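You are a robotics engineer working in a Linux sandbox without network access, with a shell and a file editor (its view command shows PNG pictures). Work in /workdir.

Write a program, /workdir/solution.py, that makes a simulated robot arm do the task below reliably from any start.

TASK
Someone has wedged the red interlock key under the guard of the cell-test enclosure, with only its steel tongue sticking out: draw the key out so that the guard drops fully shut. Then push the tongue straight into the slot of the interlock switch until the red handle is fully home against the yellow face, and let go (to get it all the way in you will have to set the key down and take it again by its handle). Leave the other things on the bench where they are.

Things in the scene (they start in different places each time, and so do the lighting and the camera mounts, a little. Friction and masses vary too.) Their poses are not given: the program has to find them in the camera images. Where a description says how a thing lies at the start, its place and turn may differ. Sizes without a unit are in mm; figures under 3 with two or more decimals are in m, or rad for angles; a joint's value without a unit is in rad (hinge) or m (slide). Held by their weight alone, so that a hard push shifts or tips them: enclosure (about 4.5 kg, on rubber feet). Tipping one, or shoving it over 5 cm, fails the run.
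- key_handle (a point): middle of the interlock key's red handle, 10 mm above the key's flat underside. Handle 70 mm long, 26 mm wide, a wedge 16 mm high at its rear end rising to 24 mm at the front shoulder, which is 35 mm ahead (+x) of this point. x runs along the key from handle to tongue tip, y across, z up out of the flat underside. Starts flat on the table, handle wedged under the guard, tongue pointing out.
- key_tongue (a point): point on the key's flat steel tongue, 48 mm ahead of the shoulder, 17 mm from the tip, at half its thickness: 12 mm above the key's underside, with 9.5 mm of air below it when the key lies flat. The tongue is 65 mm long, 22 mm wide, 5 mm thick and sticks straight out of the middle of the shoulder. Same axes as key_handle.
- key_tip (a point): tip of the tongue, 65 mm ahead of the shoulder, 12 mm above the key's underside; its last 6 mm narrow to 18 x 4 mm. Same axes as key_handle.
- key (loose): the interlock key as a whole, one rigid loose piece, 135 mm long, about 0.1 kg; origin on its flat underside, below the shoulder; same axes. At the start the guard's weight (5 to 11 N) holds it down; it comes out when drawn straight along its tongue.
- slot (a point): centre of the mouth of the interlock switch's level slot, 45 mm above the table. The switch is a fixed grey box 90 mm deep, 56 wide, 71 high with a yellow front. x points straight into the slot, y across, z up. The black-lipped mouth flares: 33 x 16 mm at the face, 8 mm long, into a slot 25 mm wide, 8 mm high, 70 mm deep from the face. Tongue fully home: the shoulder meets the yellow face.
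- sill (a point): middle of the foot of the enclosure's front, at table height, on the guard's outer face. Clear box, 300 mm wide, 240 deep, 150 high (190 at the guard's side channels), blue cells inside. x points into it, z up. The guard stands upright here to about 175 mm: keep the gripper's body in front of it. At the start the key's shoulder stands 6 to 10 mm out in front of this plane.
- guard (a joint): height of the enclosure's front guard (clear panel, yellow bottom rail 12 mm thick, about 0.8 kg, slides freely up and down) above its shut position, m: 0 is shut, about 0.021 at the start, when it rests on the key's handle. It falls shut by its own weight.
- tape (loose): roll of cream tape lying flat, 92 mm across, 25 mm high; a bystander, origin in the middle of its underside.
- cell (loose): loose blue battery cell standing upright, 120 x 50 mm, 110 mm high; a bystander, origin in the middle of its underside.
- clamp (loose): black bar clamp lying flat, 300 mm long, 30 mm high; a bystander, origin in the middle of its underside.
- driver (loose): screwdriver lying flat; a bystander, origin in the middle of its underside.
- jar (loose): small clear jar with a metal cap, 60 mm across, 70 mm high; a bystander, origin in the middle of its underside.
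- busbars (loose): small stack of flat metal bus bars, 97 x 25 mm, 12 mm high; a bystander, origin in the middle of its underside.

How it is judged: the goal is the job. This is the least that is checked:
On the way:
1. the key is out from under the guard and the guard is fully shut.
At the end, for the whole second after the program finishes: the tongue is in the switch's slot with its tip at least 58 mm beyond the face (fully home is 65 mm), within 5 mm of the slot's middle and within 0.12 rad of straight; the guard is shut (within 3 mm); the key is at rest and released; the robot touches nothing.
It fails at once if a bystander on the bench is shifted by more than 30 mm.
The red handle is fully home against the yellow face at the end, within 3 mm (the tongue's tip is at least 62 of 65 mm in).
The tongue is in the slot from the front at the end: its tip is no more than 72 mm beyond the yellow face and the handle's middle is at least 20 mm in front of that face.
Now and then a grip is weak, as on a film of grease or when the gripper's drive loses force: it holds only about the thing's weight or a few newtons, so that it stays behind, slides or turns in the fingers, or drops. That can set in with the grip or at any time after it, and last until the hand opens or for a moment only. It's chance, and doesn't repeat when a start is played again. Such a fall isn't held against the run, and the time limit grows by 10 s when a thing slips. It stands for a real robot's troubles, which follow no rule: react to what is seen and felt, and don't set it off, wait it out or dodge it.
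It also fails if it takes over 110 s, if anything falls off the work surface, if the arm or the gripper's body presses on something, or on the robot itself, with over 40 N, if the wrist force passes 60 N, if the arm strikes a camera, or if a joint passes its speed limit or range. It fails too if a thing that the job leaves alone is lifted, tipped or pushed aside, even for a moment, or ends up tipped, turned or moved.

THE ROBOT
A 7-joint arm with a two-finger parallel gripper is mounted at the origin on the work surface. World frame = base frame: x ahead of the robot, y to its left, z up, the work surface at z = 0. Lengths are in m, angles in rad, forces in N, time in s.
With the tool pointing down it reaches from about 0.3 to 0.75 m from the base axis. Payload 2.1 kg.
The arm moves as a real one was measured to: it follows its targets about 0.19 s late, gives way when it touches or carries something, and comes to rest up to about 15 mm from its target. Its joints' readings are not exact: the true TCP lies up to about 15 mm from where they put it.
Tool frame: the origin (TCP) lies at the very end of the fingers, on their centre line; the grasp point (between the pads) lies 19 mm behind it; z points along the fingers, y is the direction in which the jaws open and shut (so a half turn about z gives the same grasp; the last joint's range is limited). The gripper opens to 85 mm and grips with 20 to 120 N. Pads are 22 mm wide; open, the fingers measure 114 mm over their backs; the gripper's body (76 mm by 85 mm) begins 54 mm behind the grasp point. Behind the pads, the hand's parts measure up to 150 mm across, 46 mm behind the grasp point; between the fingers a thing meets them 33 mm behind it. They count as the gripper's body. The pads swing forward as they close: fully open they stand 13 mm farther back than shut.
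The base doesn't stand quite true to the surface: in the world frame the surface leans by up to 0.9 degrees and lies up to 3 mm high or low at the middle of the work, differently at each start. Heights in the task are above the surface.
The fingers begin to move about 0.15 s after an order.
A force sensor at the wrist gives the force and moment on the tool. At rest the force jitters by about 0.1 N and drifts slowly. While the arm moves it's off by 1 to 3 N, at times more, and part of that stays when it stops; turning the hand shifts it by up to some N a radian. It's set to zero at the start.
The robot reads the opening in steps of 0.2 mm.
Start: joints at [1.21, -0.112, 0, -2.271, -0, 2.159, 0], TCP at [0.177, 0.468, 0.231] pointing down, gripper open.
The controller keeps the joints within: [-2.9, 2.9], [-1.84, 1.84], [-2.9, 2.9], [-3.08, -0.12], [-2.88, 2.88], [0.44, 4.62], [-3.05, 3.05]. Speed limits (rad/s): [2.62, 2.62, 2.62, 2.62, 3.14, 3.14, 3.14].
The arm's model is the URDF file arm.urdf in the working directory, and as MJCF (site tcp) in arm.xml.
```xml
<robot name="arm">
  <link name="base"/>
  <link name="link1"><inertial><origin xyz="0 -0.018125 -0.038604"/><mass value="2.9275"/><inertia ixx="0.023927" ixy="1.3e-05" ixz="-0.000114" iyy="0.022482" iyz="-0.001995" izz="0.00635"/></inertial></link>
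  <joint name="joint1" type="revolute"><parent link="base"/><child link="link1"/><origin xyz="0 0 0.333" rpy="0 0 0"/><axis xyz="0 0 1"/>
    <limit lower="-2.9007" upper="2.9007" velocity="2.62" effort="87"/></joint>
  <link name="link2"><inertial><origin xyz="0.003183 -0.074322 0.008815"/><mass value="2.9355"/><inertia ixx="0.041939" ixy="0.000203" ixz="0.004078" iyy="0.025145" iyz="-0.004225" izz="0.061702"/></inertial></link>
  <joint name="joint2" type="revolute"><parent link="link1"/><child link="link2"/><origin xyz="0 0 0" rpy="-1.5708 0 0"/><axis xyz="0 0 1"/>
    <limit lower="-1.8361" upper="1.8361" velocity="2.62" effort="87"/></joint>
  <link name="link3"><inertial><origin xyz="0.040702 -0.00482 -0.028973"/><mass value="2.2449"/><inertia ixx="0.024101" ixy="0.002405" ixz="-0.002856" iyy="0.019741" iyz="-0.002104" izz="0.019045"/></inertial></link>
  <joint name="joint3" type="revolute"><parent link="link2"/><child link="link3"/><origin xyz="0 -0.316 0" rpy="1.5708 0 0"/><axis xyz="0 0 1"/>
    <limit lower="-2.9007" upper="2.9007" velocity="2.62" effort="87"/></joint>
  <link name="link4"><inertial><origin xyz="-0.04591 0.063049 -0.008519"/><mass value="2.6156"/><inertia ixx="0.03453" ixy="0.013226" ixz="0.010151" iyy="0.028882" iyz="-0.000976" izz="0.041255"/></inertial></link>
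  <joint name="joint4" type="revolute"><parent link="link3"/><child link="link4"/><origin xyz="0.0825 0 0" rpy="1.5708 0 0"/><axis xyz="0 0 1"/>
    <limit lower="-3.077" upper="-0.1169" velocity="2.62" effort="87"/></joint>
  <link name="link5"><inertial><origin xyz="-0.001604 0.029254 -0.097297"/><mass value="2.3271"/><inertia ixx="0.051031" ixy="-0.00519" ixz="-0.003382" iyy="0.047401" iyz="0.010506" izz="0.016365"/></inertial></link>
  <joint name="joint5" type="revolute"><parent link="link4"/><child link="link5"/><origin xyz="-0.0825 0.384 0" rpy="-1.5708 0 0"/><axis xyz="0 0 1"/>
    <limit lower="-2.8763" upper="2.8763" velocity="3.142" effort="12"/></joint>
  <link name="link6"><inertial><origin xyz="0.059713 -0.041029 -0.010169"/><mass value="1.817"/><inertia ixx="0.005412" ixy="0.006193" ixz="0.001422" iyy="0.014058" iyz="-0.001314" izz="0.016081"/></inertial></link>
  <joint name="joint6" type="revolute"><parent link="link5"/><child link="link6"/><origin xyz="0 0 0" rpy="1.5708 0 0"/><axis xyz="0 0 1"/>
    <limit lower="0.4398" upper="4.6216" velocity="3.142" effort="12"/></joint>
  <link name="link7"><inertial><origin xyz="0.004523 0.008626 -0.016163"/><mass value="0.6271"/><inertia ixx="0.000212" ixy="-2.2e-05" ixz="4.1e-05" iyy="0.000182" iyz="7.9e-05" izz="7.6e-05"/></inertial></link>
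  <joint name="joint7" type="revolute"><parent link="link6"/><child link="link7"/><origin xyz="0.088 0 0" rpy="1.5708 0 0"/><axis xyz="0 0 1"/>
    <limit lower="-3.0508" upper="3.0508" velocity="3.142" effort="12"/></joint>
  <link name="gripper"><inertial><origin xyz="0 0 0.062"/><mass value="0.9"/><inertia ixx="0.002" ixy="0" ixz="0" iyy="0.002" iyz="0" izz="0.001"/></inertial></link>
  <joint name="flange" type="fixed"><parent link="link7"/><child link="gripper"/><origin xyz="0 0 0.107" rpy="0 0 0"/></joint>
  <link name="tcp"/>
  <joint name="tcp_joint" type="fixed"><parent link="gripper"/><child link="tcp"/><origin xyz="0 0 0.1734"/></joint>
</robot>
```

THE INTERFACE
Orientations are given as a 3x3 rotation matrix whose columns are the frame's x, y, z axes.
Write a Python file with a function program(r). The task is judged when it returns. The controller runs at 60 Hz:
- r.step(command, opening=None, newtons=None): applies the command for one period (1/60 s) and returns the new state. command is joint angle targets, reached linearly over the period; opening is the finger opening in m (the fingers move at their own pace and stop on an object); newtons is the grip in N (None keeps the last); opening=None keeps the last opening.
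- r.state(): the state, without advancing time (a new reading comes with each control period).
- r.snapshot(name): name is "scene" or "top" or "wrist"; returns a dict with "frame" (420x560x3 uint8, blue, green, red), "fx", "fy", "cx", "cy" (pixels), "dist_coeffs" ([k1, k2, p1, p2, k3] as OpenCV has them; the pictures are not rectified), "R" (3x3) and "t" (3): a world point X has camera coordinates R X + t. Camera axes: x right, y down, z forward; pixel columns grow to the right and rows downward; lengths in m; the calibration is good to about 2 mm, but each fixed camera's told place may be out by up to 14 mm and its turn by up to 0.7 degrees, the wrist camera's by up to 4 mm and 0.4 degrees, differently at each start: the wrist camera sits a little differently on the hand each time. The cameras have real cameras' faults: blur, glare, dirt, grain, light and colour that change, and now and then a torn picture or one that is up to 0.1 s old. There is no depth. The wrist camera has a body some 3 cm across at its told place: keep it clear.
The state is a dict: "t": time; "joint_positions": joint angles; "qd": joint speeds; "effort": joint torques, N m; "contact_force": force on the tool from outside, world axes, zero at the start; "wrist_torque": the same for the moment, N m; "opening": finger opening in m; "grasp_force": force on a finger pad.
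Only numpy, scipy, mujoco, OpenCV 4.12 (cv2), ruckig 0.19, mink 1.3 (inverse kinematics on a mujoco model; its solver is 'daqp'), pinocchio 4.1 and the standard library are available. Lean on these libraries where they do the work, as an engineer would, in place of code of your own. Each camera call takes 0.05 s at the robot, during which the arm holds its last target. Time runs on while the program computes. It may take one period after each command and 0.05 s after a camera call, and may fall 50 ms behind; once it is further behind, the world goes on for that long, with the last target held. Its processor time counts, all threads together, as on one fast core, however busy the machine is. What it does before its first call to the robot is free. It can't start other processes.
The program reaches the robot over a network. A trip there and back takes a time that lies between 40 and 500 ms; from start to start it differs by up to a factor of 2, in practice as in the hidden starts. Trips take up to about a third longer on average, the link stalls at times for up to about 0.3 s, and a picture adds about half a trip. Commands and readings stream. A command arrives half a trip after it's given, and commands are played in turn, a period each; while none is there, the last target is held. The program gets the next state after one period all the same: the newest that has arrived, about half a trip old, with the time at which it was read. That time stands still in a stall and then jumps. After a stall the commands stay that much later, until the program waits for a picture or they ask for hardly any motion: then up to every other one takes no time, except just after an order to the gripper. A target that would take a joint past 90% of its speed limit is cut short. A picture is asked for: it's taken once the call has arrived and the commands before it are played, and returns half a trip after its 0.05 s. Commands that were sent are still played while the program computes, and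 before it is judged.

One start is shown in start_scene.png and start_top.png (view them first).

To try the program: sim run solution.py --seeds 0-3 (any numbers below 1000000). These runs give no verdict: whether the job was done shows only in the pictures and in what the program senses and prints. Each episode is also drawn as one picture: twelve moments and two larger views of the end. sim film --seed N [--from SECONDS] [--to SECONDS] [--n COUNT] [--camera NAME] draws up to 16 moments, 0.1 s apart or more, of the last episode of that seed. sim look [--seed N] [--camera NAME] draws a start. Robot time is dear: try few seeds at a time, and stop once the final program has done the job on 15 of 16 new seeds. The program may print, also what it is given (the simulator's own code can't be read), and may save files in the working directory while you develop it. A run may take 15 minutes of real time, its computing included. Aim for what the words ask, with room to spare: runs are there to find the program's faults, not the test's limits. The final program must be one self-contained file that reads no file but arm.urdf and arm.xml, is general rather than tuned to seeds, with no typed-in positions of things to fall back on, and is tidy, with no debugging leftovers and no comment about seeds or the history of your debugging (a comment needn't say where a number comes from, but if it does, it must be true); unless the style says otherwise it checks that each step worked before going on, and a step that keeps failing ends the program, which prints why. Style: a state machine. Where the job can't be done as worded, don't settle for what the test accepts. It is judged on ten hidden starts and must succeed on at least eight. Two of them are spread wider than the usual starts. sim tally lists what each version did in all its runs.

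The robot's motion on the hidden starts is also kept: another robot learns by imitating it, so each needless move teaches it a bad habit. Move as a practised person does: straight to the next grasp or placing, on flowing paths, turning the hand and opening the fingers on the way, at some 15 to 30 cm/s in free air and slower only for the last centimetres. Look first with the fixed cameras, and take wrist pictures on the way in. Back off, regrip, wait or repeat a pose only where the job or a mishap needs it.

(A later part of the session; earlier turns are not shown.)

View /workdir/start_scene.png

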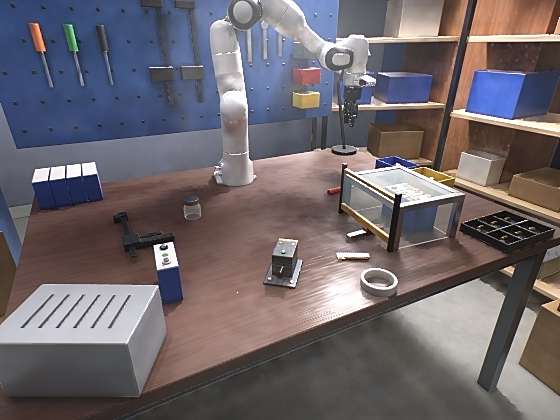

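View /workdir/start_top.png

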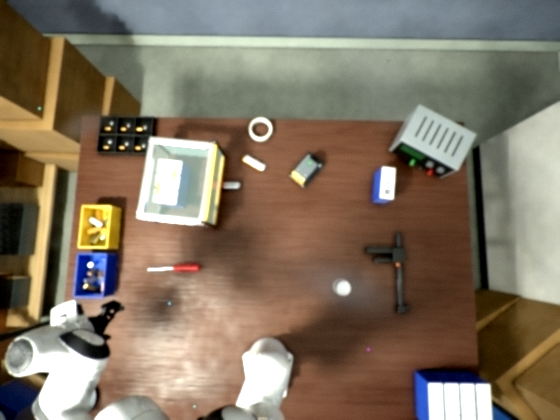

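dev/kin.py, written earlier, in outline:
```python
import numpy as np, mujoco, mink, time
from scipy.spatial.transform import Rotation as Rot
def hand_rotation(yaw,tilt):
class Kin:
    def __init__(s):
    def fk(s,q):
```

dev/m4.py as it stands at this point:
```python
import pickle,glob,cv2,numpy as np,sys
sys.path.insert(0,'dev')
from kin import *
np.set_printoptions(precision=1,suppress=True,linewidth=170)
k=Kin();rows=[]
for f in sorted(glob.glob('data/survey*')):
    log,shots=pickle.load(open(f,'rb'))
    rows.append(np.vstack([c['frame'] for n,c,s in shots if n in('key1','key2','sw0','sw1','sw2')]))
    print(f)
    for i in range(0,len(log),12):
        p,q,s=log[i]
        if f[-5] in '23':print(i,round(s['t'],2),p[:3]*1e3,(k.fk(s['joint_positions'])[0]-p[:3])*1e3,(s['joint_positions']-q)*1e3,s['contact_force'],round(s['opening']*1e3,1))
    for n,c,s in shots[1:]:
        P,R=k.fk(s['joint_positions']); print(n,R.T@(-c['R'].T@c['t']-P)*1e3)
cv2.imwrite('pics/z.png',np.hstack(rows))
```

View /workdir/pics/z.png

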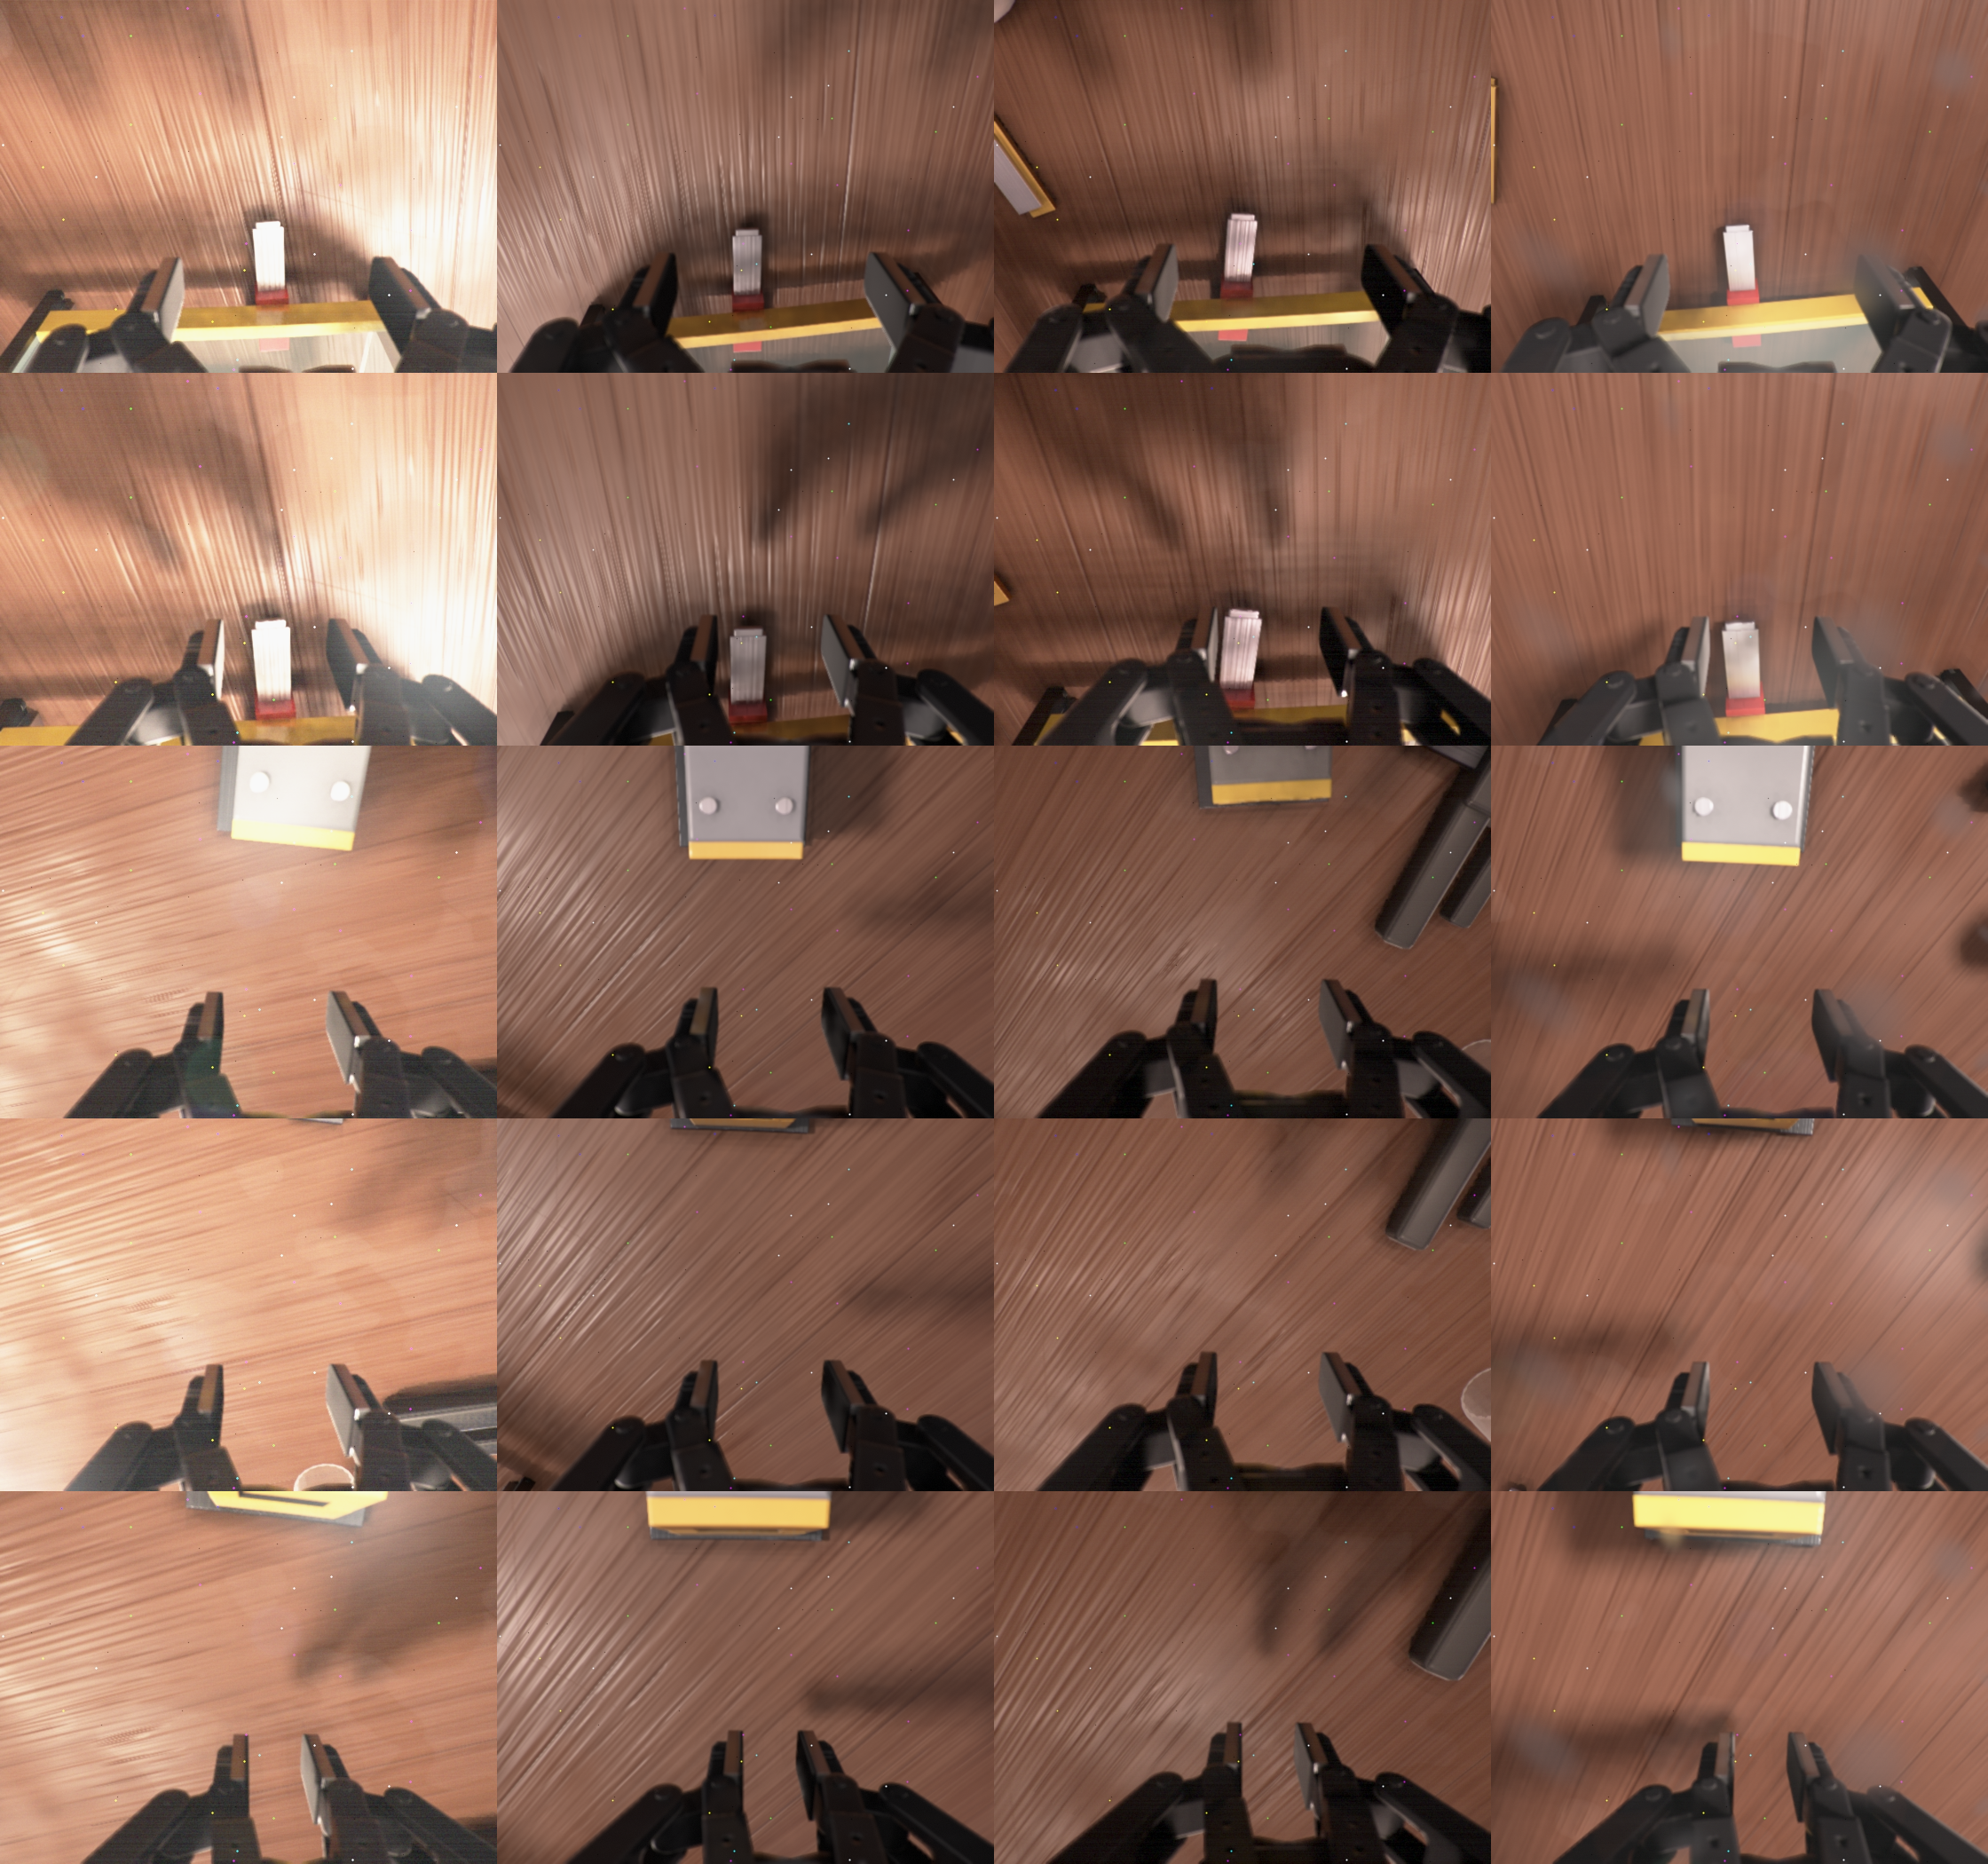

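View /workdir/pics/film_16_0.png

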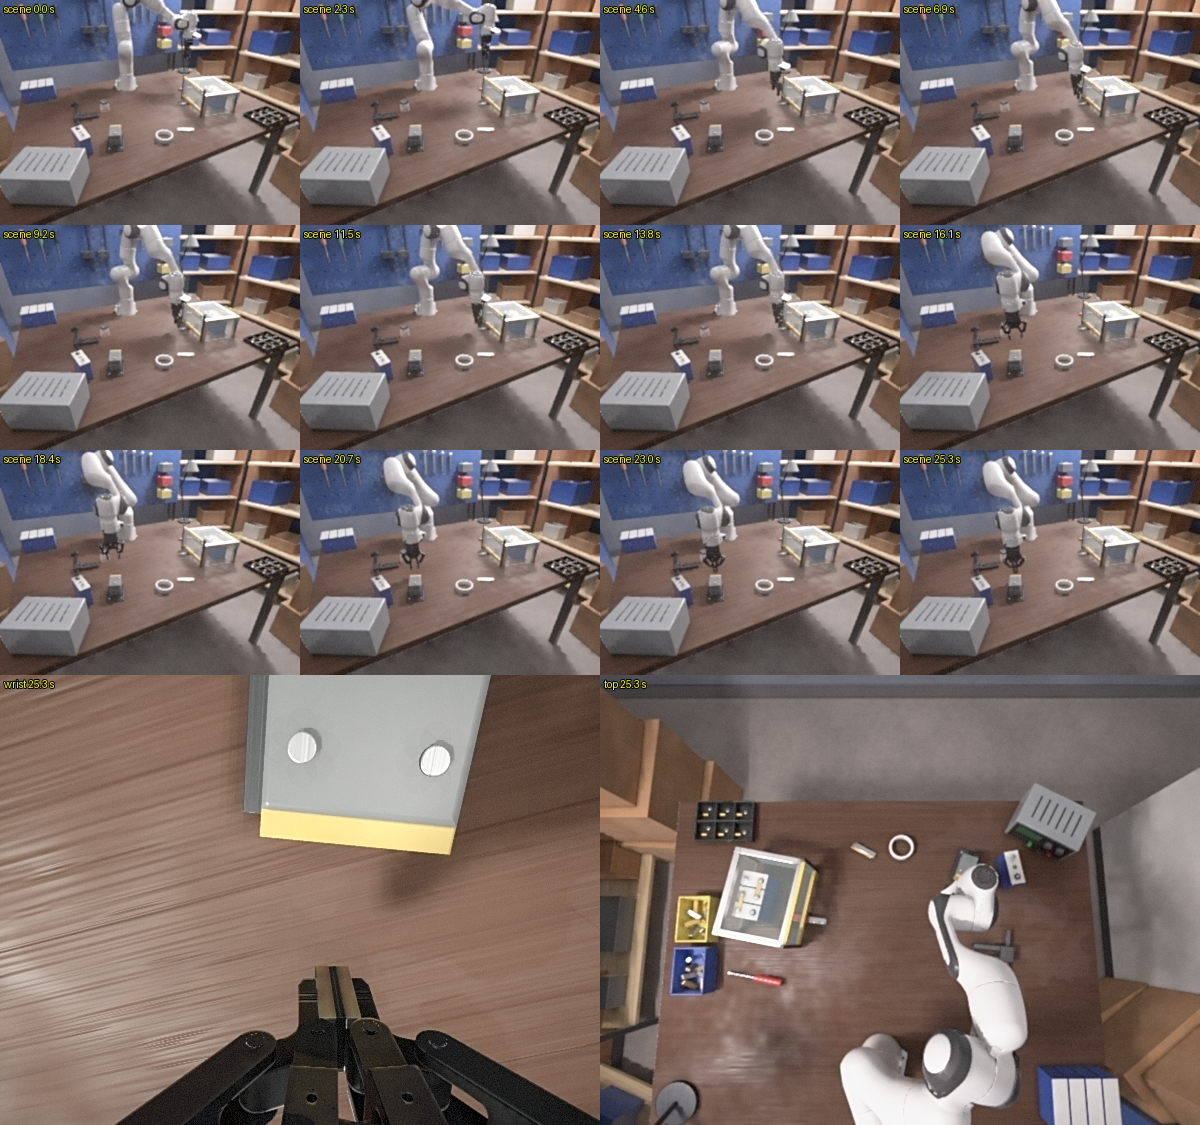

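```bash
cd /workdir; cat > dev/ident.py <<'E'
import pickle,glob,cv2,numpy as np,sys
sys.path.insert(0,'dev')
from kin import *
from scipy.optimize import least_squares
np.set_printoptions(precision=3,suppress=True,linewidth=170)
k=Kin();m,d=k.m,k.d
rows=[];mov=[]
for f in sorted(glob.glob('data/survey*')):
    log,shots=pickle.load(open(f,'rb'))
    Q=np.array([l[1] for l in log]);q=np.array([l[2]['joint_positions'] for l in log]);qd=np.array([l[2]['qd'] for l in log]);E=np.array([l[2]['effort'] for l in log])
    G=[];Js=[];Ms=[]
    for i in range(len(log)):
        d.qpos[:]=q[i];d.qvel[:]=qd[i];mujoco.mj_forward(m,d);G.append(d.qfrc_bias.copy())
        jp=np.zeros((3,7));jr=np.zeros((3,7));mujoco.mj_jacSite(m,d,jp,jr,0);Js.append(np.vstack([jp,jr]))
    tau=E-np.array(G);Js=np.array(Js)
    t=np.array([l[2]['t'] for l in log])
    print(f,'trip',shots[0][2]['t'],t[0])
    # segment by segment delay
    idx=np.arange(40,178)
    def res(x,idx,ret=False):
        Kq=x[:7];Dq=x[7:14];kx,kr,dx,dr,dl,off=x[14:20]
        qc=np.array([np.interp(idx-dl,np.arange(len(Q)),Q[:,j]) for j in range(7)]).T
        e=qc-q[idx];J=Js[idx].copy()
        out=[]
        for a,i in enumerate(idx):
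            _,R=k.fk(q[i]); r=-R[:,2]*off
            J[a,:3]+=np.cross(J[a,3:].T,r).T
        w=np.einsum('nij,nj->ni',J,e)*np.repeat([kx,kr],3)-np.einsum('nij,nj->ni',J,qd[idx])*np.repeat([dx,dr],3)
        return (Kq*e-Dq*qd[idx]+np.einsum('nij,ni->nj',J,w)-tau[idx]).ravel()
    idx=np.r_[330:640:3,890:1060:3]
    x0=np.r_[40,30,50,25,35,25,10,4,6,5,5,3,2,1,750,15,37,2,25,.17]
    s=least_squares(res,x0,args=(idx,),loss='soft_l1',f_scale=.3);print(s.x,np.std(s.fun.reshape(-1,7),0))
    for j in range(7):
        a=(qd[:,j]>.02)&(qd[:,j]<.3);b=(qd[:,j]<-.02)&(qd[:,j]>-.3)
        print(j,np.median(tau[a,j]).round(2) if a.any() else None,np.median(tau[b,j]).round(2) if b.any() else None,end=' | ')
    print()
E
python dev/ident.py
```

```text
data/survey_2.pkl trip 0.0 0.525
[ 53.563  18.364  32.744   4.979  34.45   25.162   9.64    8.625   4.876   3.345   2.787  -0.53    1.765  -6.261 545.663  14.27   55.622   2.807  33.657   0.206] [0.342 0.135 0.226 0.255 0.038 0.05  0.03 ]
0 -0.06 -0.79 | 1 0.97 -1.45 | 2 0.47 -1.34 | 3 0.55 -1.14 | 4 0.95 -0.78 | 5 0.88 -0.89 | 6 0.34 -0.37 | 
data/survey_3.pkl trip 0.0 0.5917
[ 62.023  14.166  29.081  33.748  33.676  27.559  10.544   8.903   6.347   2.246   6.966   4.094   1.747   1.149 323.145   8.511  21.13    4.453  39.276   0.305] [0.109 0.18  0.129 0.142 0.063 0.131 0.05 ]
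0 None -0.74 | 1 0.57 -2.38 | 2 0.58 -0.97 | 3 0.05 -1.25 | 4 0.89 -0.87 | 5 0.82 -0.91 | 6 0.35 -0.35 | 
data/survey_5.pkl trip 0.0 0.4083
[ 83.373  33.469  13.944  15.399  36.331  26.678   9.822  15.294   7.252   0.111   2.992   5.953   2.685  -0.412 329.843  10.684  37.211   2.41   27.545   0.177] [0.152 0.177 0.057 0.129 0.035 0.049 0.034]
0 None -1.31 | 1 0.95 -1.87 | 2 0.13 -1.61 | 3 0.51 -1.16 | 4 0.86 -0.86 | 5 0.88 -0.84 | 6 0.35 -0.35 | 
data/survey_8.pkl trip 0.0 0.375
[ 42.652  37.801  45.185  28.053  37.145  26.911   9.999   6.587   8.006   6.516   6.668   6.76    2.139   0.181 324.225  10.72   30.034   2.568  22.58    0.187] [0.071 0.133 0.063 0.085 0.049 0.049 0.04 ]
0 0.23 -0.69 | 1 0.84 -1.57 | 2 0.58 -1.44 | 3 0.33 -1.35 | 4 1.02 -0.84 | 5 0.84 -0.85 | 6 0.34 -0.36 |
```

```bash
cd /workdir; cat > dev/ident.py <<'E'
import pickle,glob,cv2,numpy as np,sys
sys.path.insert(0,'dev')
from kin import *
from scipy.optimize import least_squares
from scipy.ndimage import gaussian_filter1d as gf
np.set_printoptions(precision=3,suppress=True,linewidth=170)
k=Kin();m,d=k.m,k.d
Kq=np.array([40,30,50,25,35,25,10.]);Dq=np.array([4,6,5,5,3,2,1.])
ALL=[]
for f in sorted(glob.glob('data/survey*')):
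    log,shots=pickle.load(open(f,'rb'))
    Q=np.array([l[1] for l in log]);q=np.array([l[2]['joint_positions'] for l in log]);qd=np.array([l[2]['qd'] for l in log]);E=np.array([l[2]['effort'] for l in log])
    t=np.array([l[2]['t'] for l in log])
    G=[];Js=[];Z=[];Ms=[]
    for i in range(len(log)):
        d.qpos[:]=q[i];d.qvel[:]=qd[i];mujoco.mj_forward(m,d);G.append(d.qfrc_bias.copy())
        jp=np.zeros((3,7));jr=np.zeros((3,7));mujoco.mj_jacSite(m,d,jp,jr,0);Js.append(np.vstack([jp,jr]));Z.append(d.site_xmat[0].reshape(3,3)[:,2].copy())
    tau=E-np.array(G);Js=np.array(Js);Z=np.array(Z)
    still=[i for i in range(45,len(log)) if np.abs(Q[i]-Q[i-40]).max()<.012 or t[i]-t[i-1]>.5]
    still+= [i+a for i in range(1,len(log)-9) if t[i]-t[i-1]>.6 for a in range(1,8)]
    idx=np.array([i for i in still]); 
    e=np.array([Q[i-1]-q[i] if t[i]-t[i-1]>.5 else Q[max(i-30,max([j for j in range(1,i+1) if t[j]-t[j-1]>.6],default=1)-1)]-q[i] for i in idx])
    ALL.append((e,Js[idx],Z[idx],qd[idx],tau[idx]))
    a=np.array([gf(qd[:,j],3) for j in range(7)]).T
    for j in range(7):
        print(j+1,[np.median(tau[(a[:,j]>lo)&(a[:,j]<hi),j]).round(2).item() if ((a[:,j]>lo)&(a[:,j]<hi)).sum()>5 else None for lo,hi in [(-1,-.3),(-.3,-.1),(-.1,-.02),(-.02,-.004),(.004,.02),(.02,.1),(.1,.3),(.3,1)]])
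def res(x):
    out=[]
    for n,(e,J,Z,qd,tau) in enumerate(ALL):
        kx,kr,off=x[:3];J=J.copy()
        J[:,:3]+=np.cross(J[:,3:].transpose(0,2,1),-Z[:,None]*off).transpose(0,2,1)
        w=np.einsum('nij,nj->ni',J,e)*np.repeat([kx,kr],3)-np.einsum('nij,nj->ni',J,qd)*np.repeat([37,2],3)
        out.append((Kq*e-Dq*qd+np.einsum('nij,ni->nj',J,w)+x[3+7*n:10+7*n]-tau).ravel())
    return np.concatenate(out)
s=least_squares(res,np.r_[400,15,.17,np.zeros(28)],loss='soft_l1',f_scale=.1,x_scale='jac');print(s.x[:3]);print(s.x[3:].reshape(4,7));print(np.median(np.abs(s.fun.reshape(-1,7)),0))
E
python dev/ident.py
```

```text
1 [-1.09, -1.27, -0.77, -0.76, -0.02, -0.08, -0.3, -0.37]
2 [-1.67, -1.46, -1.38, -1.32, 0.92, 0.92, 0.95, 1.18]
3 [-1.37, -1.46, -1.34, -1.37, 0.47, 0.48, 0.3, 1.61]
4 [-0.76, -1.14, -1.13, -0.99, 0.0, 0.58, 0.47, -0.83]
5 [-1.33, -0.79, -0.78, -0.75, 0.89, 0.92, 1.03, 0.95]
6 [-0.8, -0.89, -0.7, -0.7, 0.69, 0.89, 0.85, 0.62]
7 [-0.37, -0.36, -0.34, -0.35, 0.37, 0.34, None, None]
1 [0.02, -1.09, -0.72, -0.62, None, None, None, None]
2 [-1.65, -2.43, -2.25, -1.59, 0.15, 0.56, 0.44, 0.33]
3 [-0.67, -1.07, -0.85, -0.82, 0.58, 0.58, 0.59, None]
4 [-1.87, -1.31, -1.25, -1.46, -0.16, 0.18, -0.36, None]
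5 [None, -0.88, -0.82, -0.86, 0.91, 0.88, 1.05, 0.95]
6 [-0.84, -0.91, -0.93, -0.79, 0.74, 0.8, 0.82, 0.63]
7 [-0.36, -0.36, -0.34, -0.35, 0.34, 0.36, 0.35, None]
1 [-0.27, -1.94, -1.3, -1.21, None, None, None, None]
2 [-1.3, -1.76, -2.04, -1.44, 1.01, 0.63, 0.92, 0.82]
3 [-1.59, -1.69, -1.4, -0.51, 0.12, 0.11, 1.5, None]
4 [-1.57, -1.4, -1.02, -1.19, 0.12, 0.5, 0.53, -0.12]
5 [None, -0.85, -0.87, -0.86, None, 0.76, 0.85, 0.91]
6 [None, -0.85, -0.8, -0.73, 0.89, 0.9, 0.85, 0.69]
7 [-0.36, -0.34, -0.35, -0.34, 0.35, 0.35, None, None]
1 [-0.74, -1.75, -0.67, -0.6, 0.27, 0.21, None, None]
2 [-1.24, -1.85, -1.19, -1.21, 0.7, 0.65, 0.84, 2.04]
3 [-1.1, -1.78, -1.26, -0.48, 0.58, 0.58, 0.81, None]
4 [None, -1.32, -1.35, -1.18, 0.2, 0.47, 0.03, None]
5 [None, -0.83, -0.85, -0.86, 1.03, 1.02, 0.97, 0.9]
6 [-0.79, -0.85, -0.88, -0.74, 0.83, 0.85, 0.82, 0.67]
7 [-0.38, -0.37, -0.35, -0.35, 0.35, 0.34, 0.34, None]
[350.77   14.916   0.175]
[[-0.253  0.097 -0.271 -0.25   0.003 -0.035 -0.025]
 [-0.002 -0.117 -0.143 -0.484  0.001 -0.069 -0.034]
 [-0.538  0.097 -0.423 -0.19  -0.007 -0.031 -0.026]
 [ 0.004  0.136  0.054 -0.106 -0.038 -0.033 -0.021]]
[0.047 0.035 0.043 0.033 0.02  0.019 0.018]
```

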